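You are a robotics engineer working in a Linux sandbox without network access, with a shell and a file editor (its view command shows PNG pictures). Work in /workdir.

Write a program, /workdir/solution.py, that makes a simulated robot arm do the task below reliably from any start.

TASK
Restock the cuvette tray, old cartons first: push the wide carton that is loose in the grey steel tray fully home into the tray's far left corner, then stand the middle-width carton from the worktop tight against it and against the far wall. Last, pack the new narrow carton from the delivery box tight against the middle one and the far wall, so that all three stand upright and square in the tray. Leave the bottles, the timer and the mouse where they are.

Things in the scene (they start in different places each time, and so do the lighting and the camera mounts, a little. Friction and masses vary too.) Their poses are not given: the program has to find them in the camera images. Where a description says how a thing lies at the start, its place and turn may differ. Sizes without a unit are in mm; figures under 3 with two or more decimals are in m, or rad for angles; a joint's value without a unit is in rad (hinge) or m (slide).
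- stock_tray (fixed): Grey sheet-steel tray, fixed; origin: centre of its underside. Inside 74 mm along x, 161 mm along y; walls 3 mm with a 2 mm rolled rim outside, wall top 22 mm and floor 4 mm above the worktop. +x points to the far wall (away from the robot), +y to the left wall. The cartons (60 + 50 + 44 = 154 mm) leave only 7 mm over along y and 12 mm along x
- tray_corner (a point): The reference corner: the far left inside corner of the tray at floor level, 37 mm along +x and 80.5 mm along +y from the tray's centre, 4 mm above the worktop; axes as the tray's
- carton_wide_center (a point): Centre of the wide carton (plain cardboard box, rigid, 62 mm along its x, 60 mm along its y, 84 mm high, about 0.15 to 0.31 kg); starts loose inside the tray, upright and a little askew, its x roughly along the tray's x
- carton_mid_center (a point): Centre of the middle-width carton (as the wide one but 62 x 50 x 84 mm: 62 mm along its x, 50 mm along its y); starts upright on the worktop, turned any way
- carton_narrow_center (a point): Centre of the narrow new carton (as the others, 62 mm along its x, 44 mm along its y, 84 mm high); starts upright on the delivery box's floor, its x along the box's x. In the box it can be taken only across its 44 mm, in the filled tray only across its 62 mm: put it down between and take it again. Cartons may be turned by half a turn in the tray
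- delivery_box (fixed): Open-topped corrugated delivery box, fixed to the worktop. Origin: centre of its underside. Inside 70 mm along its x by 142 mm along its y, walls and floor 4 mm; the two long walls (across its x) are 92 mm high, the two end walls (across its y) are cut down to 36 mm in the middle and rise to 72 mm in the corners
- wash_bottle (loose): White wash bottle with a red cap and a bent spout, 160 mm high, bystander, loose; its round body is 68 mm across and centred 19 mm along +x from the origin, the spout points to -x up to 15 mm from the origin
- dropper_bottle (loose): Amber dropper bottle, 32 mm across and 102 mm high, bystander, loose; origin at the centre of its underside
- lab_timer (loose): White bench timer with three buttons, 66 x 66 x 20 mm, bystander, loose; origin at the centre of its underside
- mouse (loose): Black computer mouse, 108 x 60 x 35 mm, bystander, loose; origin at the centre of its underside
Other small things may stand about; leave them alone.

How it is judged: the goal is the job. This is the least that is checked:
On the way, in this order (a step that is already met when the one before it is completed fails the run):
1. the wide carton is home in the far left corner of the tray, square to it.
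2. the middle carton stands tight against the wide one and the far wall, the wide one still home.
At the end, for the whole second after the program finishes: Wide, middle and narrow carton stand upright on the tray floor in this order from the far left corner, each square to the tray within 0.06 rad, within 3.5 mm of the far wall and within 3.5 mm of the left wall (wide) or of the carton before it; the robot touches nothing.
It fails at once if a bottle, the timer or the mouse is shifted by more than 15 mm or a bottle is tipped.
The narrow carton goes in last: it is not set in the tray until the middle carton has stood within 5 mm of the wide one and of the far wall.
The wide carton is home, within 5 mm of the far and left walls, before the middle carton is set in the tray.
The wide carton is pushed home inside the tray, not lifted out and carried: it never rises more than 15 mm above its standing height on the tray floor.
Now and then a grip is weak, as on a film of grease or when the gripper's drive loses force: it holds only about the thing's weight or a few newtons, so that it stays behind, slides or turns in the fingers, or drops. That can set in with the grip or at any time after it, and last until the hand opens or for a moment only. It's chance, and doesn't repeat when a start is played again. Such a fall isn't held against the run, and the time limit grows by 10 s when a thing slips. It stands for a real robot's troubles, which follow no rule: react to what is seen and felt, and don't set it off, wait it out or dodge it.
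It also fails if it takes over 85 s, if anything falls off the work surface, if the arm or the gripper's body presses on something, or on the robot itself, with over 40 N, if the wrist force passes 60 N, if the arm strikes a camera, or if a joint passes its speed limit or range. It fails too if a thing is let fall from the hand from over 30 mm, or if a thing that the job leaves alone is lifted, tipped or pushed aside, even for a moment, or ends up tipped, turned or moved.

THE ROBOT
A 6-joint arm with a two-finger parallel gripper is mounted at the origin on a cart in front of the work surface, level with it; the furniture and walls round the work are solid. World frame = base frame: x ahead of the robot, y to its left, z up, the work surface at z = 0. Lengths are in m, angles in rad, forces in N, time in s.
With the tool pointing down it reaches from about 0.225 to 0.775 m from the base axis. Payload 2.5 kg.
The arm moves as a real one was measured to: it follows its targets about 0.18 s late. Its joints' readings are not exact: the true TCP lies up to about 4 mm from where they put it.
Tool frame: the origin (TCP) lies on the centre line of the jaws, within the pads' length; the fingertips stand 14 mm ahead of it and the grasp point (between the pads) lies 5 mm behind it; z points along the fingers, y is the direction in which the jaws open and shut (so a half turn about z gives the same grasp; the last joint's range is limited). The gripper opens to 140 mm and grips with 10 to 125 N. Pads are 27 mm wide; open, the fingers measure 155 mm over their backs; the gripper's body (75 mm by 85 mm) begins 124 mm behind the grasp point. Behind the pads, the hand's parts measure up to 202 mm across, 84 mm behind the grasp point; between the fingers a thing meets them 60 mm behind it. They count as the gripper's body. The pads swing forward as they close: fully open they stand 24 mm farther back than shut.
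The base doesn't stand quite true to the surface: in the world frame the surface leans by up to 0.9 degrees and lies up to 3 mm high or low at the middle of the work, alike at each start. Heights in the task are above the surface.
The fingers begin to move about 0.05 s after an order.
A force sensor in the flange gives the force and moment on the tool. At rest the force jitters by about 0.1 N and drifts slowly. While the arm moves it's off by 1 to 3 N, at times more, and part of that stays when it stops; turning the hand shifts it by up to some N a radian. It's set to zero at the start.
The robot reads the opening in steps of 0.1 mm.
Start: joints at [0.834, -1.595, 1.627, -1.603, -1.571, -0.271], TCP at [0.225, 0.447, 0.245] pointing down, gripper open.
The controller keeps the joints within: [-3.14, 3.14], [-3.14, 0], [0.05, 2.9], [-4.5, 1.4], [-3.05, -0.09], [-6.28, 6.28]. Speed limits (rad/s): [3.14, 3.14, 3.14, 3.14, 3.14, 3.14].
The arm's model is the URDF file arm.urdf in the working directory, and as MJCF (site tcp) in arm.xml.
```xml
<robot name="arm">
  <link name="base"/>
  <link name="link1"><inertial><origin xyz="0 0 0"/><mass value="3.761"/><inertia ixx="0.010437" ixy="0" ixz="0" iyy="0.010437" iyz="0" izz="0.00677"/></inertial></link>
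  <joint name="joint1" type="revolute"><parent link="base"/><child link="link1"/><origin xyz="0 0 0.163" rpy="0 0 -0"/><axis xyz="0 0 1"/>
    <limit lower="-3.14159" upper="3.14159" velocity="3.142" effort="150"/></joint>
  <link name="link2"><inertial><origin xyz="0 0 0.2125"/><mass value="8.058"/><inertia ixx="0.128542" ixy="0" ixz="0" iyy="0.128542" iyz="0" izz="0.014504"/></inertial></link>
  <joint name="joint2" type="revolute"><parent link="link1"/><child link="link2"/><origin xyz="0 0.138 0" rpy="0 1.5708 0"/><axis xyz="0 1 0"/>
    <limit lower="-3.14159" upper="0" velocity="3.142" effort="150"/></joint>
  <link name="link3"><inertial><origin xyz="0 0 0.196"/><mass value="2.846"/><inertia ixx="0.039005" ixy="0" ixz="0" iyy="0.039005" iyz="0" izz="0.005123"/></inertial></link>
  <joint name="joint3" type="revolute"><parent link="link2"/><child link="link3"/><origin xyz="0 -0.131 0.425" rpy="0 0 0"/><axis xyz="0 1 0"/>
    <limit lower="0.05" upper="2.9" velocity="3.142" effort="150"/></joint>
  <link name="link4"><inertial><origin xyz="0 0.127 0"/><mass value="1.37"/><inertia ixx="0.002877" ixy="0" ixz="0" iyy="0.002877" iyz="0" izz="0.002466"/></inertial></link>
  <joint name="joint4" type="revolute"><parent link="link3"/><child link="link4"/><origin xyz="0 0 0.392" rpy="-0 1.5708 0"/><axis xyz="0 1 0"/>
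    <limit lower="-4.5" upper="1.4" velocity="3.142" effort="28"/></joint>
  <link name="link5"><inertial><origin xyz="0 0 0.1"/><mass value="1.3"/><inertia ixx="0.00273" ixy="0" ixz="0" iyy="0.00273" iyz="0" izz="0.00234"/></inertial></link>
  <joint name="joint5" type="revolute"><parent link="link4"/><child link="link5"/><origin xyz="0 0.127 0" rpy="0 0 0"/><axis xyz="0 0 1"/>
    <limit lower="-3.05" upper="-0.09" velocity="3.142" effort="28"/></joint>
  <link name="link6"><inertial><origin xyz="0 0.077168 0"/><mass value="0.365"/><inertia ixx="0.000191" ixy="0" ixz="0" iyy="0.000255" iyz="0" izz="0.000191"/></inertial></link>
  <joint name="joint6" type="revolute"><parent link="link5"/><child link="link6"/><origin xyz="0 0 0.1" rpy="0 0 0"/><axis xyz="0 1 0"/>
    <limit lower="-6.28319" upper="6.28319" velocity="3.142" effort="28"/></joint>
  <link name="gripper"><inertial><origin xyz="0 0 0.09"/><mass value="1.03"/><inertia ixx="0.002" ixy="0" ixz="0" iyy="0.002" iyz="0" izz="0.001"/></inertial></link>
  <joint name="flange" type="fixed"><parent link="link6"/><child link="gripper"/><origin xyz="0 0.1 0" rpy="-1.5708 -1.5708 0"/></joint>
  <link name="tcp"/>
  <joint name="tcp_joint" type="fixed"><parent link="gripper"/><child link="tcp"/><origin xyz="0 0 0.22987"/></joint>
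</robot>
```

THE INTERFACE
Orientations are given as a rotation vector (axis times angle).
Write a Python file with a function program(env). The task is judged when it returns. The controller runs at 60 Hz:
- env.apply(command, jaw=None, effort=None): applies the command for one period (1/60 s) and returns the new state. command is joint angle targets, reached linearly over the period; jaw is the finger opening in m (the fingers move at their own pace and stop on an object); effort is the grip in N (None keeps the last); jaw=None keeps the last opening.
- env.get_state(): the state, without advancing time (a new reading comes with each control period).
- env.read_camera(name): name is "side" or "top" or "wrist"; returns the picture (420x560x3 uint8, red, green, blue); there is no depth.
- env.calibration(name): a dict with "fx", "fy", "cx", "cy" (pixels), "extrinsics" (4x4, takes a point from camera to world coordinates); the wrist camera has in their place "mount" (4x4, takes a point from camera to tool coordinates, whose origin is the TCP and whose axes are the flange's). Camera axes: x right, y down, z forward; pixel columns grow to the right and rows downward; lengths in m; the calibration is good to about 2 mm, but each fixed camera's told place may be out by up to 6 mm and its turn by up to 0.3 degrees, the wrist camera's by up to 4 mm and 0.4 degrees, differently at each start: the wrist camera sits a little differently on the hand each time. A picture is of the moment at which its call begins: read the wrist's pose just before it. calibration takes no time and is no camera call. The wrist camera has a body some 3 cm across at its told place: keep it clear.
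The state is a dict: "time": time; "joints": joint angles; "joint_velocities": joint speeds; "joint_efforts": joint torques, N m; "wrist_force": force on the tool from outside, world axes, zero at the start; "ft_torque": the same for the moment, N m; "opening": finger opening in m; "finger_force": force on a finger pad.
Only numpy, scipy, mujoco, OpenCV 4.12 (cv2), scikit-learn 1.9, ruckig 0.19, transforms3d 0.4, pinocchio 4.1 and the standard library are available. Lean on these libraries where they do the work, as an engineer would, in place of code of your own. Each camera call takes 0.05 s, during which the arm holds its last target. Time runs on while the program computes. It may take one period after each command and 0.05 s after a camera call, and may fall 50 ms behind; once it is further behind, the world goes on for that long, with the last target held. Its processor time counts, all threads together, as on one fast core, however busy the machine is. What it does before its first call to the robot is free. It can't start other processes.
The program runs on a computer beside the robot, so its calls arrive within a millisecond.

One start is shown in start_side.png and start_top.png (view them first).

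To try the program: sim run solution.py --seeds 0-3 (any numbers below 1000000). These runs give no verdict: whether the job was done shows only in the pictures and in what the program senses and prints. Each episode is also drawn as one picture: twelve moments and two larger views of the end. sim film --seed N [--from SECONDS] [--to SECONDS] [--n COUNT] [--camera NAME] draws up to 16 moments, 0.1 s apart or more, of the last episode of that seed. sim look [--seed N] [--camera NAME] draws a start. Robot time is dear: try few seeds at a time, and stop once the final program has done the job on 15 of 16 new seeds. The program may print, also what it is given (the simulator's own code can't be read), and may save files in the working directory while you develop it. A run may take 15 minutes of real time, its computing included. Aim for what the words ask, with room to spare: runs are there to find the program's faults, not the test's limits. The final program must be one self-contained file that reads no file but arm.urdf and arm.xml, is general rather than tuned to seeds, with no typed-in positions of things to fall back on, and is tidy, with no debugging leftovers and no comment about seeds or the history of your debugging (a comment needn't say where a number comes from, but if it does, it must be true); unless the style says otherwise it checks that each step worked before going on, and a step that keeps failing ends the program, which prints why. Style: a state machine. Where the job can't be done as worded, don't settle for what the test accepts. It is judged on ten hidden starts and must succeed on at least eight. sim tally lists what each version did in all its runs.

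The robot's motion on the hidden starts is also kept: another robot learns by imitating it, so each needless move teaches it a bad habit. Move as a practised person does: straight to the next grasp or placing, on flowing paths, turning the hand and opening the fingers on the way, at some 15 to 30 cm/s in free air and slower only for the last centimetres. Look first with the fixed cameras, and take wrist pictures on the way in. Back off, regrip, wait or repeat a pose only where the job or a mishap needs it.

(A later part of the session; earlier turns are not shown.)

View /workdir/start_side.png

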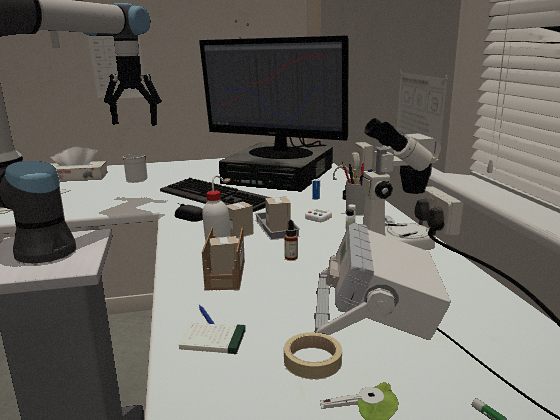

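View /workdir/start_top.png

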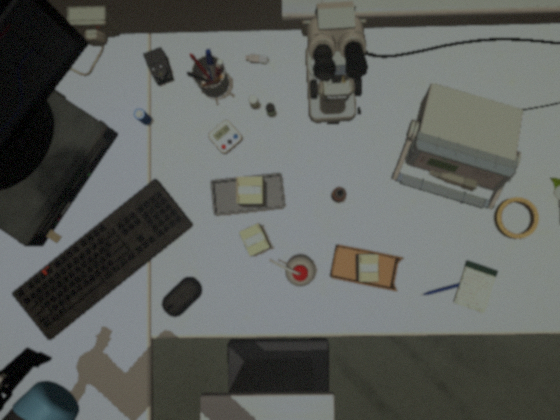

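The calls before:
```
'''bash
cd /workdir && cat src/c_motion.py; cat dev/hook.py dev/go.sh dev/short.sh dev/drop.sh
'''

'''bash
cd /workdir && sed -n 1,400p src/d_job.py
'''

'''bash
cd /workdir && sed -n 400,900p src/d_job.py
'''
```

```text

# ------------------------------------------------------------------------------------ motion

def stroke_profile(shift, speed):
    """Progress from 0 to 1, a value for each period, of a smooth move by this change of pose."""
    length = max(np.linalg.norm(shift[:3]), 1e-5)
    angle = max(abs(shift[3]), 1.7 * abs(shift[4]), 1e-4)
    order, course = ruckig.InputParameter(1), ruckig.Trajectory(1)
    order.current_position, order.target_position = [0.0], [1.0]
    order.max_velocity = [min(speed / length, 1.7 / angle)]
    order.max_acceleration = [min(1.0 / length, 6.0 / angle)]
    order.max_jerk = [min(7.0 / length, 40.0 / angle)]
    ruckig.Ruckig(1).calculate(order, course)
    times = np.minimum(np.arange(0, course.duration + PERIOD, PERIOD), course.duration)
    return np.array([course.at_time(t)[0][0] for t in times])


def stroke(shift, speed=FREE_SPEED):
    return np.outer(stroke_profile(shift, speed), shift)


def overlaid(plan, offsets, start):
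    """The plan with a stroke added from the period start on. Strokes that overlap round a corner."""
    periods = np.arange(max(len(plan), start + len(offsets)))
    return plan[np.minimum(periods, len(plan) - 1)] + offsets[np.clip(periods - start, 0, len(offsets) - 1)]


def as_followed(plan):
    """The path the lagging arm takes for these targets."""
    path = np.vstack([plan, np.tile(plan[-1], (20, 1))]) - plan[0]
    for lag in ARM_LAGS:
        keep = np.exp(-PERIOD / lag)
        path = lfilter([1 - keep], [1, -keep], path, axis=0)
    return path + plan[0]


def upwards(height):
    return np.array([0, 0, height, 0, 0])


class Arm:
    """Plays a plan of hand poses, one for each period, and watches the grip and the wrist force."""

    def __init__(self, env):
        self.env = env
        self.model = mujoco.MjModel.from_xml_path('arm.xml')
        self.data = mujoco.MjData(self.model)
        self.state = env.get_state()
        tool = self.tool()
        self.plan = np.array([[*tool[:3, 3], np.arctan2(tool[1, 0], tool[0, 0]), 0]])
        self.joints = self.state['joints']
        self.joints = self.solve(self.plan[0])
        self.easing = self.state['joints'] - self.joints
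        self.jaw = FULL_OPENING
        self.gripped = None         # the opening at which the load was gripped
        self.picked = None          # where it was gripped, until the hand leaves that place
        self.weak = 0               # periods for which the pads have pressed too little
        self.trusted = False        # whether the grip has given no alarm yet
        self.rest_force = np.zeros(3)
        self.touched = -np.inf      # when the hand last touched something on purpose

    @property
    def goal(self):
        return self.plan[-1].copy()

    @property
    def force(self):
        return self.state['wrist_force'] - self.rest_force

    def tool(self, joints=None):
        """The tool frame on the bench, by default as measured."""
        self.data.qpos[:] = self.state['joints'] if joints is None else joints
        mujoco.mj_kinematics(self.model, self.data)
        return BASE_TO_BENCH @ transform(self.data.site_xmat[0].reshape(3, 3), self.data.site_xpos[0])

    def solve(self, pose):
        target, joints, jacobian = tool_matrix(pose), self.joints.copy(), np.zeros((6, 6))
        for _ in range(3):
            tool = self.tool(joints)
            mujoco.mj_comPos(self.model, self.data)
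            mujoco.mj_jacSite(self.model, self.data, jacobian[:3], jacobian[3:], 0)
            errors = [target[:3, 3] - tool[:3, 3],
                      Rotation.from_matrix(target[:3, :3] @ tool[:3, :3].T).as_rotvec()]
            joints += np.linalg.solve(jacobian, (errors @ BASE_TO_BENCH[:3, :3]).ravel())
        return joints

    def send(self, pose):
        self.joints = self.solve(pose)
        self.easing *= 0.93
        self.state = self.env.apply(self.joints + self.easing, jaw=self.jaw, effort=GRIP_FORCE)

    def skip(self, periods):
        self.plan = self.plan[min(periods, len(self.plan) - 1):]

    def step(self, feeling=False):
        self.skip(1)
        self.send(self.plan[0])
        if self.gripped:
            self.watch_grip(feeling)
        if feeling:
            self.touched = self.state['time']
        settled = self.state['time'] > self.touched + 0.4
        if np.linalg.norm(self.force) > (BUMP_FORCE if settled else 2.5 * BUMP_FORCE):
            self.recoil()
            raise Mishap('the hand met something')
        if settled:
            self.rest_force += 0.05 * self.force

    def watch_grip(self, feeling):
        """Stops the hand if the load is lost or slides towards the fingertips, which tips the pads in.

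        A weak grip that still holds stops it only while the load can be put straight back.
        """
        closing = self.gripped - self.state['opening']
        if closing > 0.003:
            self.jaw, self.gripped = self.gripped + JAW_ROOM, None
            self.halt()
            raise Mishap('the carton slipped out of the fingers')
        if self.picked is not None and np.linalg.norm(self.plan[0, :2] - self.picked) > 0.003:
            self.picked = None
        self.weak = self.weak + 1 if self.state['finger_force'] < 0.5 * GRIP_FORCE else 0
        if self.trusted and not feeling and (closing > 0.00045 or self.weak >= 3 and self.picked is not None):
            self.trusted = False
            self.halt()
            raise Mishap('the grip is weak')

    def run(self, leave=0.0):
        """Plays the plan until only leave seconds of it remain, so that the next move can blend in."""
        while (len(self.plan) - 1) * PERIOD > leave:
            self.step()

    def wait(self, seconds):
        for _ in range(round(seconds / PERIOD)):
            self.step()

    def move(self, pose, speed=FREE_SPEED, blend=0.0):
        """Plans a straight stroke that begins blend seconds before the last one ends."""
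        start = max(len(self.plan) - 1 - round(blend / PERIOD), 0)
        self.plan = overlaid(self.plan, stroke(pose - self.goal, speed), start)

    def halt(self):
        """Replaces the plan by a smooth stop, at about the height the hand has now."""
        pace = self.plan[min(1, len(self.plan) - 1)] - self.plan[0]
        self.plan = self.plan[0] + np.outer(np.r_[0, np.cumsum(np.linspace(0.9, 0, 10))], pace)
        self.plan[:, 2] = np.interp(range(len(self.plan)), [0, 4], [self.plan[0, 2], self.tool()[2, 3] + 0.004])

    def recoil(self):
        """Drops the plan and gives way to the force on the hand."""
        pose = self.plan[0].copy()
        pose[:3] = self.tool()[:3, 3] + 0.003 * self.force / np.linalg.norm(self.force)
        self.plan = pose[None]
        for _ in range(20):
            self.send(pose)
        self.rest_force = self.state['wrist_force'].copy()

    def feel(self, directions, depth):
        """Creeps along all the directions at once, each until it meets something.

        Returns whether each did so within depth.
        """
        left = list(directions)
        for _ in range(round(depth / CREEP_SPEED / PERIOD) + len(self.plan)):
            self.plan[:, :3] += np.sum(left, axis=0) * CREEP_SPEED * PERIOD
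            self.step(feeling=True)
            push = [-self.force @ way for way in left]
            k = int(np.argmax(push))
            if push[k] > max(TOUCH_FORCE, 0.6 * np.linalg.norm(self.force)):
                way = left.pop(k)
                ahead = (self.plan[:, :3] - self.tool()[:3, 3]) @ way + 0.0003
                self.plan[:, :3] -= np.outer(ahead, way)
                if not left:
                    return True
        return False

    def grip(self, width):
        """Shuts the fingers, but little farther than this width; returns whether they hold it."""
        self.jaw = width - 0.007
        steady = 0
        for _ in range(60):
            before = self.state['opening']
            self.step(feeling=True)
            touching = self.state['finger_force'] > 0.5 or before < width + 0.003
            steady = steady + 1 if touching and abs(self.state['opening'] - before) < 0.0002 else 0
            if steady == 4:
                break
        held = abs(self.state['opening'] - width) < 0.003
        if held:
            self.gripped, self.picked = self.state['opening'], self.plan[0, :2].copy()
            self.weak, self.trusted = 0, True
        else:
            self.release(width + JAW_ROOM)
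        return held

    def release(self, opening):
        self.gripped, self.jaw = None, opening
        for _ in range(30):
            self.step(feeling=True)
            if self.state['opening'] > opening - 0.006:
                break

    def picture(self, camera):
        """A picture and the tool frame at that moment; the target is led so as to bridge the call."""
        self.skip(1)
        self.send(self.plan[min(1, len(self.plan) - 1)])
        self.state = self.env.get_state()
        tool, image = self.tool(), self.env.read_camera(camera)
        self.skip(2)
        return image, tool


class Relief:
    """Heights of what stands on the worktop, widened by a margin, and the ways over them."""

    def __init__(self, clutter, solids, margin):
        heights = np.where(clutter, CLUTTER_HEIGHT, 0).astype(np.float32)
        for outline, top in sorted(solids, key=lambda solid: solid[1]):
            cv2.fillConvexPoly(heights, self.cells(outline)[:, ::-1].copy(), top)
        disc = cv2.getStructuringElement(cv2.MORPH_ELLIPSE, (2 * round(margin / CELL) + 1,) * 2)
        self.heights = cv2.dilate(heights, disc) + margin

    @staticmethod
    def cells(points):
        return np.round((points - WORK_AREA[0]) / CELL).astype(np.int32)

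    def floor(self, poses, underside):
        """The lowest TCP height, at each pose, that keeps these points of the hand clear."""
        poses = np.atleast_2d(poses)
        turn, lean = poses[:, 3:4], poses[:, 4:5]
        x, y, z = underside.T
        out, down = x * np.cos(lean) - z * np.sin(lean), x * np.sin(lean) + z * np.cos(lean)
        where = np.stack([poses[:, 0:1] + out * np.cos(turn) + y * np.sin(turn),
                          poses[:, 1:2] + out * np.sin(turn) - y * np.cos(turn)], axis=-1)
        i, j = np.moveaxis(np.clip(self.cells(where), 0, np.array(self.heights.shape) - 1), -1, 0)
        return (self.heights[i, j] + down).max(axis=1)

    def route(self, plan, goal, underside, zone):
        """The plan, carried on to the goal in one flowing move: up, across and down.

        The way across may bow round a tall thing within the zone, and the strokes overlap as far as
        the things below allow.
        """
        start = plan[-1]
        shift = (goal - start) * [1, 1, 0, 1, 1]
        side = np.r_[turned(shift[:2], np.pi / 2), 0, 0, 0]

        def across(progress, bow):
            return np.outer(progress, shift) + np.outer(4 * progress * (1 - progress), bow * side)

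        def apart(poses, end):
            return (np.linalg.norm(poses[:, :2] - end[:2], axis=1)
                    + 0.05 * np.abs(poses[:, 3:] - end[3:]).sum(axis=1)) > 0.004

        def earliest(plan, offsets, first):
            """Adds a stroke as early as keeps the hand clear wherever it is not right over an end."""
            for begin in range(first, len(plan) - 1, 3):
                trial = overlaid(plan, offsets, begin)
                path = as_followed(trial)[begin + 10::2]
                path = path[apart(path, start) & apart(path, goal)]
                if np.all(path[:, 2] > self.floor(path, underside) - 0.002):
                    return trial, begin
            return overlaid(plan, offsets, len(plan)), len(plan)

        options = []
        for bow in (0, 0.1, -0.1, 0.2, -0.2, 0.32, -0.32, 0.45, -0.45):
            poses = start + across(np.linspace(0, 1, 40), bow)
            if bow == 0 or zone.holds(poses[:, :2]).all():
                between = poses[apart(poses, start) & apart(poses, goal)]
                cruise = max(start[2], goal[2], self.floor(between, underside).max(initial=0) + 0.008)
                length = np.linalg.norm(np.diff(poses[:, :2], axis=0), axis=1).sum()
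                options.append((length + 3 * cruise, bow, cruise, length))
        _, bow, cruise, length = min(options)

        if cruise > start[2]:
            plan = overlaid(plan, stroke(upwards(cruise - start[2])), max(len(plan) - 20, 0))
        progress = stroke_profile(np.r_[length, 0, 0, shift[3:]], FREE_SPEED)
        lifted = int(np.argmax(plan[:, 2] >= min(start[2] + 0.012, cruise - 0.001)))
        plan, begun = earliest(plan, across(progress, bow), lifted if cruise > start[2] else 0)
        if cruise > goal[2]:
            descent = stroke(upwards(goal[2] - cruise), 0.8 * FREE_SPEED)
            plan, _ = earliest(plan, descent, max(begun, len(plan) - len(descent)))
        return plan


class Zone:
    """The open part of the bench, between the robot and the things of the job."""

    def __init__(self, points):
        self.faces = ConvexHull(np.vstack([points, [0, 0]])).equations

    def holds(self, points):
        inside = (points @ self.faces[:, :2].T + self.faces[:, 2]).max(axis=-1) < 0.01
        return inside & (np.linalg.norm(points, axis=-1) > 0.32)


import pickle, hashlib, time, traceback
DROP=None
LOG={'ticks':[],'fits':[],'pics':[],'notes':[]}
def DBG(job,view,name,fit,prior,size,z):
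    d=fit.spot-prior
    print('        fit',name,(d*[1e3,1e3,57.3]).round(1),fit.sides.round(1),round(float(fit.score),2))
    LOG['fits'].append((len(LOG['pics'])-1,name,view.project(at_height(corners(fit.spot,size),z)),view.blind.copy()))
class Spy:
    def __init__(s,env): s.env=env; s.job=None; s.saved=0
    def get_state(s): return s.env.get_state()
    def calibration(s,n): return s.env.calibration(n)
    def apply(s,*a,**k):
        arm=s.job.arm; now=arm.state['time']; fake=None
        if DROP:
            name,nth,delay,dur=DROP; ts=[t for t,n in LOG['notes'] if n==name]
            if len(ts)>nth and 0<now-ts[nth]-delay<dur and arm.gripped:
                k=dict(k,jaw=arm.gripped+0.0018); fake=arm.gripped-(0.006 if now-ts[nth]-delay>0.11 else 0)
        if LOG['notes'] and LOG['notes'][-1][1]=='grasp' and s.saved!=len(LOG['notes']) and any(n=='search' for t,n in LOG['notes']): s.saved=len(LOG['notes']); s.save()
        st=s.env.apply(*a,**k)
        if fake: st=dict(st,opening=fake,finger_force=25.)
        LOG['ticks'].append((st,arm.plan[0].copy(),arm.tool(st['joints']),arm.rest_force.copy(),k.get('jaw'))); return st
    def read_camera(s,n):
        st=s.env.get_state(); im=s.env.read_camera(n); LOG['pics'].append((n,im,st)); return im
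def program(env):
    spy=Spy(env); job=Restock(spy); spy.job=job
    note=job.note
    def note2(t): LOG['notes'].append((job.arm.state['time'],str(t))); note(t)
    job.note=note2
    def save():
        k=hashlib.md5(env.calibration('top')['extrinsics'].tobytes()).hexdigest()[:6]
        LOG['job']={n:getattr(job,n) for n in ('mount','tray','box','wash','dropper','clutter','lens')}; LOG['top']=env.calibration('top'); LOG['cartons']=[(c.name,c.spot,c.base) for c in job.cartons]
        pickle.dump(LOG,open(f'data/cap_{k}.pkl','wb'))
    spy.save=save; print('KEY',hashlib.md5(env.calibration('top')['extrinsics'].tobytes()).hexdigest()[:6])
    try: job.run()
    except Failure as f: print('Stopped:',f)
    except Exception: print(traceback.format_exc())
    finally: save()
cd /workdir; cat src/*.py dev/hook.py > dev/run.py; sim run dev/run.py --seeds $1 > out.txt 2>&1; python dev/ren.py run; cat out.txt
grep -vE 'fit |s  (survey|appr|push|check|fetch|grasp|carry|seat|set_down|regrip|finish)|KEY|printed|drawn' out.txt | sed 's/  peaks (.*limit)://'
cd /workdir; cat src/*.py dev/hook.py | sed "s/^DROP=None/DROP=$2/" > dev/run.py; sim run dev/run.py --seeds $1 > out.txt 2>&1; python dev/ren.py run; bash dev/short.sh; grep -E 'search \[|picture' out.txt
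```

```text

# ----------------------------------------------------------------------------------- the job

class Restock:
    """The state machine. Each state is a method that returns the next state."""

    def __init__(self, env):
        self.env = env
        self.arm = Arm(env)
        self.lens = env.calibration('wrist')
        self.mount = None
        self.tray = self.box = self.wash = self.dropper = self.clutter = self.zone = None
        self.cartons = []
        self.homed = 0          # how many cartons stand in their place
        self.hold = None        # the held carton's spot in the hand, and the TCP's height above its bottom

    @property
    def carton(self):
        return self.cartons[self.homed]

    def run(self):
        visits = Counter()
        state = self.survey
        while state:
            visits[state, self.homed] += 1
            if visits[state, self.homed] > MAX_TRIES:
                raise Failure(f'the step "{state.__name__}" keeps failing for the {self.carton.name} carton')
            self.note(state.__name__)
            try:
                state = state()
            except Mishap as mishap:
                self.note(mishap)
                state = self.recover

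    def note(self, text):
        print(f'{self.arm.state["time"]:5.1f} s  {text}')

    # ---- states

    def survey(self):
        """Finds everything in the top picture and checks the wrist camera against the fingertips."""
        overview = self.overview()
        self.mount = true_mount(self.env.read_camera('wrist'), self.lens, self.arm.state['opening'])
        self.wash, self.box = overview.find_wash_bottle(), overview.find_box()
        self.tray = overview.find_tray(self.box)
        elsewhere = ~(within(self.box, BOX_OUTSIDE + 0.04) | within(self.tray, TRAY_OUTSIDE + 0.04)
                      | within(self.wash, [3 * WASH_RADIUS] * 2))
        self.dropper = overview.find_dropper(elsewhere)
        self.cartons = [overview.find_contained('wide', self.tray, TRAY_FLOOR),
                        overview.find_loose('middle', elsewhere),
                        overview.find_contained('narrow', self.box, BOX_FLOOR)]
        wide, middle, _ = self.cartons
        wide.in_tray = True
        self.clutter = overview.clutter() & ~within(middle.spot, middle.size + 0.024)
        self.zone = Zone(np.vstack([outline for outline, _ in self.solids()]))
        return self.approach_tray

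    def approach_tray(self):
        """Comes in over the wide carton; the first wrist picture also corrects the whole survey."""
        surveyed = self.tray.copy()
        self.hover(self.push_poses()[0], self.carton.size[1] + JAW_ROOM, self.see_tray_and_carton)
        shift = np.r_[self.tray[:2] - surveyed[:2], 0]
        for spot in [self.box, self.wash, self.dropper] + [carton.spot for carton in self.cartons[1:]]:
            spot += shift
        return self.push if self.room(self.push_poses()[0], self.arm.jaw) else self.fetch

    def push(self):
        """Pushes the wide carton along the floor into the corner with the flat of one finger."""
        start, end = self.push_poses()
        self.travel(start)
        self.arm.move(end, NEAR_SPEED, blend=0.1)
        self.arm.run(leave=0.1)
        if not self.arm.feel([self.tray_axes()[1]], 5 * STANDOFF):
            self.note('the left wall was not felt')
        self.carton.spot = self.home(self.carton)
        return self.check

    def fetch(self):
        """Goes to the carton and gets the fingers round it, across its length if there is room."""
        carton = self.carton
        axis, heading = self.choose_grip(carton)
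        self.hover(self.grip_pose(carton, axis, heading), carton.size[axis] + JAW_ROOM,
                   lambda view: self.see_carton(view, carton, 0.015))
        self.travel(self.grip_pose(carton, axis, heading))
        return self.grasp

    def grasp(self):
        carton, arm = self.carton, self.arm
        arm.run()
        arm.wait(0.1)
        pose = arm.goal
        crosswise = abs(np.cos(pose[3] - carton.spot[2])) > 0.7
        if not arm.grip(carton.size[int(crosswise)]):
            raise Mishap(f'the fingers missed the {carton.name} carton')
        reversed_ = not carton.upright and np.cos(pose[3] - carton.spot[2]) < 0
        self.hold = np.array([0, 0, np.pi * reversed_ if crosswise else np.pi / 2, pose[2] - carton.base])
        if crosswise:
            return self.set_down
        return self.seat if carton.in_tray else self.carry

    def set_down(self):
        """Stands a carton that is held across its width on a free spot, to take it again."""
        carton, arm = self.carton, self.arm
        if carton.upright and within(self.box, BOX_OUTSIDE, carton.spot[:2]):
            square = arm.goal
            square[3] = nearest_angle(self.box[2], square[3])
            arm.move(square + upwards(0.004))
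        spot = self.free_spot()
        self.travel(self.holding_pose(spot, 0.022))
        arm.run(leave=0.3)
        self.see_hold()
        self.lower(self.holding_pose(spot, STANDOFF), blend=0.3)
        if not arm.feel([DOWN], 4 * STANDOFF):
            self.note('the worktop was not felt')
        self.let_go(0.0, self.turning_opening())
        return self.regrip if carton.upright else self.stand_up

    def regrip(self):
        """Brings the open hand, which is still round the carton, into place for a new grip."""
        carton, arm = self.carton, self.arm
        grip = self.choose_grip(carton)
        arm.move(self.grip_pose(carton, *grip))
        arm.run(leave=0.25)
        if not self.see_carton(self.look(), carton, 0.008):
            raise Mishap(f'the {carton.name} carton does not stand where it was put')
        arm.move(self.grip_pose(carton, *grip), NEAR_SPEED, blend=0.3)
        return self.grasp

    def carry(self):
        """Brings the carton in low beside its neighbour and lowers it into the tray."""
        home = self.home(self.carton)
        self.travel(self.holding_pose(self.shifted(home, -0.005, -MARGIN - 0.006), TRAY_RIM + MARGIN + 0.006))
        self.arm.run(leave=0.25)
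        self.see_hold()
        self.arm.move(self.holding_pose(self.shifted(home, -0.005, -0.0035), TRAY_RIM + 0.008), NEAR_SPEED, 0.25)
        self.lower(self.holding_pose(self.shifted(home, -0.003, -STANDOFF), TRAY_FLOOR + STANDOFF), blend=0.15)
        return self.seat

    def seat(self):
        """Slides the held carton against the far wall and its neighbour, and lets go of it."""
        carton, arm = self.carton, self.arm
        ways = list(self.tray_axes())
        if carton.in_tray:
            slide = np.maximum(self.gaps(carton) - STANDOFF, 0)
            square = self.shifted(np.r_[carton.spot[:2], self.tray[2]], *slide)
            arm.move(self.holding_pose(square, TRAY_FLOOR + 0.001), NEAR_SPEED)
            arm.run()
            arm.wait(0.15)
        else:
            ways.append(DOWN)
        if not arm.feel(ways, 4 * STANDOFF):
            self.note('not every contact was felt')
        carton.in_tray = True
        self.let_go(TRAY_FLOOR, CARTON_LENGTH + JAW_ROOM)
        return self.check

    def check(self):
        """Draws the hand up and measures the row in a wrist picture; any doubt gets a second look."""
        arm = self.arm
        arm.move(np.r_[self.carton.spot[:2], TRAVEL_HEIGHT, arm.goal[3:]])
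        arm.run(leave=0.35)
        if not self.see_row(self.look()) or self.first_loose() <= self.homed:
            arm.run()
            arm.wait(0.15)
            if not self.see_row(self.look()):
                raise Mishap(f'the {self.carton.name} carton does not stand where it was put')
        far, left = 1000 * self.gaps(self.carton)
        self.note(f'{self.carton.name} carton: gaps of {far:.1f} mm ahead and {left:.1f} mm to the left, '
                  f'{self.askew(self.carton):.3f} rad askew')
        if self.first_loose() == len(self.cartons):
            return self.finish
        self.homed = self.first_loose()
        return self.fetch

    def finish(self):
        self.arm.run()
        self.arm.wait(0.2)
        self.note('all three cartons are home')

    def recover(self):
        """After a mishap: puts down what is still held, else draws the hand up to look."""
        arm = self.arm
        if arm.gripped and self.hold is not None:
            return self.put_down
        if arm.gripped:
            arm.release(arm.gripped + JAW_ROOM)
        if self.hold is not None:
            self.carton.spot, self.hold = np.r_[arm.tool()[:2, 3], 0], None
        arm.move(np.r_[arm.goal[:2], max(SEARCH_HEIGHT, arm.goal[2]), arm.goal[3], 0], blend=0.1)
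        arm.run(leave=0.35)
        return self.search

    def put_down(self):
        """Stands a badly held carton back where it was taken, or else on a free spot, to grip it anew."""
        carton, arm = self.carton, self.arm
        arm.trusted = False
        arm.run()
        arm.wait(0.15)
        standoff = STANDOFF if self.measure_hold() else 5 * STANDOFF
        if arm.picked is not None or carton.in_tray:
            spot, base, opening = self.held_spot(), carton.base, arm.gripped + JAW_ROOM
            self.lower(self.holding_pose(spot, min(base + standoff, arm.goal[2] - self.hold[3])), 0, 0.15)
        else:
            carton.spot = self.held_spot()
            spot, base, opening = self.free_spot(), 0.0, self.turning_opening()
            self.travel(self.holding_pose(spot, 0.022))
            self.lower(self.holding_pose(spot, standoff), 0.2)
        arm.feel([DOWN], standoff + 2 * STANDOFF)
        self.let_go(base, opening)
        return self.regrip

    def search(self):
        """Looks down on the place where the carton was lost, if need be from a second side."""
        carton, arm = self.carton, self.arm
        arm.jaw = 0.11
        bodies = [other.body for other in self.cartons if other is not carton]
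        bodies += [prism(self.wash, np.full(2, 1.8 * WASH_RADIUS), 0, WASH_HEIGHT - 0.02)]
        for turn in (arm.goal[3], nearest_angle(arm.goal[3] + np.pi / 2, self.tray[2] + np.pi / 4)):
            self.travel(np.r_[carton.spot[:2] - turned([0.05, 0], turn), SEARCH_HEIGHT, turn, 0], arm.jaw)
            arm.run()
            arm.wait(0.15)
            found = find_fallen(self.look(), carton, self.box, bodies)
            if found:
                break
        else:
            raise Failure(f'the {carton.name} carton is lost')
        if self.homed == 0 and not (found.upright and within(self.tray, TRAY_INSIDE, found.spot[:2])):
            raise Failure('the wide carton no longer stands in the tray')
        if not found.upright and to_local(found.spot, carton.spot[:2])[0] > 0:
            found.spot[2] += np.pi      # it has toppled away from where it was lost
        found.in_tray = self.homed == 0
        if found.in_tray:
            found.base = TRAY_FLOOR
        self.cartons[self.homed] = found
        return self.fetch

    def stand_up(self):
        """Takes a lying carton with the hand leaning one way, and stands it up by leaning the other way."""
        carton, arm = self.carton, self.arm
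        pose = arm.goal
        pose[2], pose[4] = carton.top / 2, TIPPING_LEAN * np.sign(np.cos(carton.spot[2] - pose[3]))
        arm.move(pose)
        arm.run()
        arm.wait(0.2)
        if not arm.grip(carton.size[1]):
            raise Mishap(f'the fingers missed the {carton.name} carton')
        arm.trusted = False
        pose[2] = np.hypot(CARTON_HEIGHT, carton.top) / 2 + 0.01
        arm.move(pose)
        pose[4] *= -1
        arm.move(pose, blend=0.2)
        pose[2] = CARTON_HEIGHT / 2 + 2 * STANDOFF
        self.lower(pose, 0.1)
        arm.feel([DOWN], 5 * STANDOFF)
        carton.spot[2] += np.pi / 2 * (carton.size[1] == CARTON_LENGTH)
        carton.shape = carton.standing_shape
        arm.release(self.turning_opening())
        arm.move(arm.goal * [1, 1, 1, 1, 0] + upwards(0.008))
        return self.regrip

    # ---- seeing

    def overview(self):
        calibration = self.env.calibration('top')
        return Overview(View(self.env.read_camera('top'), calibration, BASE_TO_BENCH @ calibration['extrinsics']))

    def fingers(self, tool):
        return [part @ tool[:3, :3].T + tool[:3, 3] for part in finger_parts(self.arm.state['opening'])]

    def look(self):
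        image, tool = self.arm.picture('wrist')
        return View(image, self.lens, tool @ self.mount, self.fingers(tool), crease=3)

    def in_sight(self, carton):
        """Whether the carton's top would now be in the wrist picture, clear of the fingers."""
        tool = self.arm.tool()
        camera = Camera(self.lens, tool @ self.mount)
        top = camera.hidden_by([at_height(corners(carton.spot, carton.size), carton.top)])
        return top.any() and not np.any(top & camera.hidden_by(self.fingers(tool)))

    def see_carton(self, view, carton, reach, swing=0.15):
        fit = fit_outline(view, carton.spot, carton.face, carton.top, carton_edge, reach, swing)
        DBG(self, view, carton.name, fit, carton.spot, carton.size, carton.top)
        if fit.sure:
            carton.spot = fit.spot
        return fit.sure

    def see_tray(self, view, reach, sides):
        """Measures the tray along each axis on which this many of its sides show: one may be a shadow."""
        contents = [carton.body for carton in self.cartons]
        fit = fit_outline(view, self.tray, TRAY_OUTSIDE, TRAY_ROLL, tray_edge, reach, 2 * reach, contents)
        DBG(self, view, 'tray', fit, self.tray, TRAY_OUTSIDE, TRAY_ROLL)
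        known = fit.clear >= sides
        self.tray = self.shifted(self.tray, *to_local(self.tray, fit.spot[:2]) * known)
        if known[0]:
            self.tray[2] = fit.spot[2]
        return known.all()

    def see_tray_and_carton(self, view):
        return self.see_carton(view, self.carton, 0.02) and self.see_tray(view, 0.02, 1)

    def see_row(self, view):
        """Measures the cartons in the tray. Those wedged between others can only have moved along x."""
        if not self.see_carton(view, self.carton, 0.012, 0.1):
            return False
        self.see_tray(view, 0.006, 2)
        overlap = np.minimum(self.gaps(self.carton), 0)
        self.tray = self.shifted(self.tray, -overlap[0], 0)
        for carton in self.cartons[:self.homed]:
            fit = fit_outline(view, carton.spot, carton.face, carton.top, carton_edge, (0.008, 0), 0.06)
            DBG(self, view, carton.name, fit, carton.spot, carton.size, carton.top)
            if fit.clear[0]:
                slid = turned(fit.spot[:2] - carton.spot[:2], -self.tray[2])[0]
                carton.spot = np.r_[self.shifted(carton.spot, slid, 0)[:2], fit.spot[2]]
        return True

    def measure_hold(self):
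        """Measures in a wrist picture where the carton sits in the hand; returns whether it sits level."""
        carton = self.carton
        image, _ = self.arm.picture('wrist')
        view = View(image, self.lens, tool_matrix([0, 0, self.hold[3], 0, 0]) @ self.mount, crease=3)
        sags = np.arange(-0.004, CARTON_HEIGHT - GRIP_HEIGHT, 0.002)
        fits = [match_outline(view, self.hold[:3], carton.face, carton.shape[2] - sag, carton_edge, 0.008, view.blind)
                for sag in sags]
        sag, fit = max(zip(sags, fits), key=lambda pair: pair[1].score)
        DBG(self, view, 'held %.1f' % (sag * 1e3), fit, self.hold[:3], carton.size, carton.shape[2] - sag)
        self.hold[0] = fit.spot[0]
        if sag > 0.005:
            self.hold[3] += sag - 0.002
        return fit.clear.min() == 2 and abs(fit.spot[0]) < 0.006

    def see_hold(self):
        """Makes sure that the carton has not turned in the hand or slid far."""
        before = self.hold[3]
        if not self.measure_hold() or self.hold[3] > before + 0.012:
            self.arm.halt()
            raise Mishap(f'the {self.carton.name} carton has shifted in the hand')

    # ---- places

    def tray_axes(self):
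        return at_height(turned(np.eye(2), self.tray[2]), 0)

    def shifted(self, spot, x, y):
        """The spot, moved along the tray's axes."""
        return spot + np.r_[turned([x, y], self.tray[2]), 0]

    def home(self, carton):
        """The carton's spot against the far wall, and the left wall or the carton before it."""
        x, y = TRAY_INSIDE / 2
        number = self.cartons.index(carton)
        if number:
            before = self.cartons[number - 1]
            y = to_local(self.tray, before.spot[:2])[1] - before.size[1] / 2
        return self.shifted(self.tray, *([x, y] - carton.size / 2))

    def gaps(self, carton):
        """How far the carton stands from its home, along the tray's axes."""
        return to_local(self.tray, self.home(carton)[:2]) - to_local(self.tray, carton.spot[:2])

    def askew(self, carton):
        return abs(nearest_angle(carton.spot[2] - self.tray[2], 0))

    def first_loose(self):
        """The number of the first carton that is not tight and square in its place."""
        loose = [self.gaps(c).max() > TIGHT_GAP or self.askew(c) > SQUARE_TURN or not c.in_tray
                 for c in self.cartons]
        return (loose + [True]).index(True)

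    def push_poses(self):
        """Where the push begins and ends, the right finger's pad against the carton's right side.

        The push slants towards the far wall and a little beyond it: there the pad slides on the carton.
        """
        carton, opening = self.carton, self.carton.size[1] + JAW_ROOM
        start = to_local(self.tray, carton.spot[:2])
        end = to_local(self.tray, self.home(carton)[:2]) + [0.005, -STANDOFF]
        slant = (end[0] - start[0]) / max(end[1] - start[1], 0.02)
        pad = np.array([-slant * carton.size[1] / 2, (opening - carton.size[1]) / 2])
        start = start - np.array([slant, 1]) * (JAW_ROOM / 2 - 0.002)
        z = TRAY_RIM + 0.007 + tip_reach(opening)
        return [np.r_[to_bench(self.tray, centre + pad), z, self.tray[2], 0] for centre in (start, end)]

    def grip_pose(self, carton, axis, heading):
        """The hand's pose for a grip along the carton's x (0) or y (1), turned about this way."""
        turn = nearest_angle(carton.spot[2] + (1 - axis) * np.pi / 2, heading)
        tips = carton.top - min(CARTON_HEIGHT - GRIP_HEIGHT, carton.shape[2] / 2 + 0.005)
        return np.r_[carton.spot[:2], tips + tip_reach(carton.size[axis]), turn, 0]

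    def choose_grip(self, carton):
        """The axis and the heading of the grip: across the length unless something is in the way."""
        if carton.in_tray:
            return 0, self.tray[2] + np.pi / 2
        for axis in (0, 1) if carton.upright else (1,):
            heading = self.tray[2] + (1 - axis) * np.pi / 2
            pose = self.grip_pose(carton, axis, heading)
            if self.room(pose, carton.size[axis] + JAW_ROOM):
                return axis, pose[3]
        raise Failure(f'there is no room for the fingers round the {carton.name} carton')
```

```text

    def holding_pose(self, spot, bottom):
        """The hand's pose that has the held carton over this spot, its bottom at this height."""
        turn = nearest_angle(spot[2] - self.hold[2], self.tray[2] + self.hold[2] % np.pi)
        return np.r_[spot[:2] - turned(self.hold[:2], turn), bottom + self.hold[3], turn, 0]

    def held_spot(self):
        hand = self.arm.goal[[0, 1, 3]]
        return np.r_[to_bench(hand, self.hold[:2]), hand[2] + self.hold[2]]

    def turning_opening(self):
        """The opening with which the hand can turn round a standing carton, or lean over a lying one."""
        size = self.carton.size
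        return (np.hypot(*size) if self.carton.upright else size[1]) + JAW_ROOM

    def free_spot(self):
        """The bare spot most on the way to the tray that has room for the hand to turn, or to lean."""
        carton = self.carton
        points = GRID[::4, ::4].reshape(-1, 2)
        bare = cv2.distanceTransform((~self.clutter).astype(np.uint8), cv2.DIST_L2, 3)[::4, ::4].ravel() * CELL
        points = points[self.zone.holds(points) & (bare > np.hypot(*carton.size) / 2 + 0.004)]
        if carton.upright:
            turns, z = [self.tray[2]], GRIP_HEIGHT + tip_reach(carton.size[1])
            sweep = np.linspace([0, 0], [np.pi / 2, 0], 6)
        else:
            turns, z = np.pi / 2 + np.array([0, -0.4, 0.4]), CARTON_HEIGHT / 2
            sweep = np.linspace([0, -TIPPING_LEAN], [0, TIPPING_LEAN], 9)
            points = points[np.linalg.norm(points, axis=1) < 0.56]
        ends = np.array([carton.spot[:2], self.home(carton)[:2]])
        points = points[np.argsort(np.linalg.norm(points[:, None] - ends, axis=2) @ [1.1, 1])]
        relief, underside = self.relief(MARGIN, carton), self.underside(self.turning_opening())
        spots = np.array([[*point, nearest_angle(turn, self.tray[2])] for point in points for turn in turns])
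        for batch in np.array_split(spots, len(spots) // 25 + 1):
            poses = np.array([[x, y, z, turn + extra, lean] for x, y, turn in batch for extra, lean in sweep])
            clear = np.all(relief.floor(poses.reshape(-1, 5), underside).reshape(-1, len(sweep)) < z, axis=1)
            if clear.any():
                return batch[np.argmax(clear)]
        raise Failure('there is no free spot to put the carton down')

    # ---- room

    def solids(self, without=None, spout=True):
        """Outlines and heights of the known things."""
        ring = np.array([[np.cos(a), np.sin(a)] for a in np.arange(0, 2 * np.pi, 0.5)])
        solids = [(corners(self.tray, TRAY_OUTSIDE), TRAY_RIM),
                  (self.wash[:2] + WASH_RADIUS * ring, WASH_HEIGHT - 0.02),
                  (self.wash[:2] + (CAP_RADIUS + 0.005) * ring, WASH_HEIGHT),
                  (self.dropper[:2] + DROPPER_RADIUS * ring, DROPPER_HEIGHT),
                  (corners(self.box, BOX_OUTSIDE), BOX_ENDS)]
        for side in (-1, 1):
            wall = side * (BOX_OUTSIDE / 2 - [[0, 0], [BOX_WALL, 0]])
            solids.append((to_bench(self.box, np.vstack([wall, wall[::-1] * [1, -1]])), BOX_HEIGHT))
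            for end in (-1, 1):
                corner = (BOX_OUTSIDE / 2 - [[0, 0], [0.018, 0], [0.018, BOX_WALL], [0, BOX_WALL]]) * [side, end]
                solids.append((to_bench(self.box, corner), BOX_CORNERS))
        if spout:
            fan = [[-0.005, 0], [SPOUT_LENGTH, -0.014], [SPOUT_LENGTH, 0.014]]
            solids.append((to_bench(self.wash, fan), SPOUT_HEIGHT))
        return solids + [(corners(c.spot, c.size), c.top) for c in self.cartons if c is not without]

    def relief(self, margin, without=None, spout=True):
        return Relief(self.clutter, self.solids(without, spout), margin)

    def underside(self, opening, loaded=False):
        """Points, in the tool frame, on the parts of the hand and its load that can meet things below."""
        pad, tip = opening / 2, tip_reach(opening)
        outline = [(0.0135, pad, tip), (0.0135, pad + 0.008, tip), (0.0135, pad + 0.02, tip - 0.06),
                   (0.016, pad + 0.034, tip - 0.072), (0.019, pad / 2, tip - 0.079), (0.019, 0, tip - 0.079),
                   (0.016, 0.064, -BODY_START)]
        for z in np.linspace(-BODY_START, -WRIST_START, 6):
            outline += [(0.88 * BODY_RADIUS, 0, z), (0.63 * BODY_RADIUS, 0.77 * BODY_RADIUS, z)]
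        points = [[x, side * y, z] for half, y, z in outline for x in (-half, 0, half) for side in (-1, 1)]
        points += list(self.mount[:3, 3] + prism(np.zeros(3), np.full(2, CAMERA_SIZE), -CAMERA_SIZE / 2, CAMERA_SIZE / 2))
        if loaded:
            grid = np.moveaxis(np.mgrid[-0.5:0.5:4j, -0.5:0.5:4j], 0, -1).reshape(-1, 2) * self.carton.size
            points += list(at_height(to_bench(self.hold, grid) * [1, -1], self.hold[3]))
        return np.unique(points, axis=0)

    def room(self, pose, opening):
        """Whether the open hand fits among the known things at this pose, round the carton in work."""
        relief = Relief(np.zeros_like(self.clutter), self.solids(self.carton, spout=False), 0.003)
        return relief.floor(pose, self.underside(opening))[0] < pose[2]

    # ---- moves

    def travel(self, goal, opening=0.0):
        """Plans the way to the goal, and returns the lowest height that keeps the margin there.

        The spout is kept clear of unless it hangs over an end of the way.
        """
        arm = self.arm
        holding = self.hold is not None
        underside = self.underside(max(arm.state['opening'], opening), holding)
        relief, plain = (self.relief(MARGIN, self.carton if holding else None, spout) for spout in (True, False))
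        ends = np.array([arm.goal, goal])
        if np.any(relief.floor(ends, underside) > np.maximum(plain.floor(ends, underside), ends[:, 2])):
            relief = plain
        arm.plan = relief.route(arm.plan, goal, underside, self.zone)
        return relief.floor(goal, underside)[0]

    def hover(self, pose, opening, see):
        """Sinks in above the pose, setting the fingers on the way, and lets see measure what is there."""
        arm = self.arm
        lowest = self.travel(np.r_[pose[:2], TRAVEL_HEIGHT, pose[3:]], opening)
        arm.move(np.r_[pose[:2], np.clip(lowest, HOVER_HEIGHT, TRAVEL_HEIGHT), pose[3:]], 0.1, blend=0.3)
        while arm.tool()[2, 3] < HOVER_HEIGHT - 0.005:
            arm.step()
        arm.jaw = opening
        arm.run(leave=0.35)
        for _ in range(36):
            if self.in_sight(self.carton):
                break
            arm.step()
        if not see(self.look()):
            arm.run()
            arm.wait(0.15)
            if not see(self.look()):
                raise Mishap(f'the wrist camera does not show the {self.carton.name} carton')

    def lower(self, pose, blend, speed=0.06):
        self.arm.move(pose, speed, blend)
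        self.arm.run(leave=0.05)

    def let_go(self, base, opening):
        self.carton.spot, self.carton.base, self.hold = self.held_spot(), base, None
        self.arm.release(opening)


def program(env):
    try:
        Restock(env).run()
    except Failure as failure:
        print(f'Stopped: {failure}.')
```

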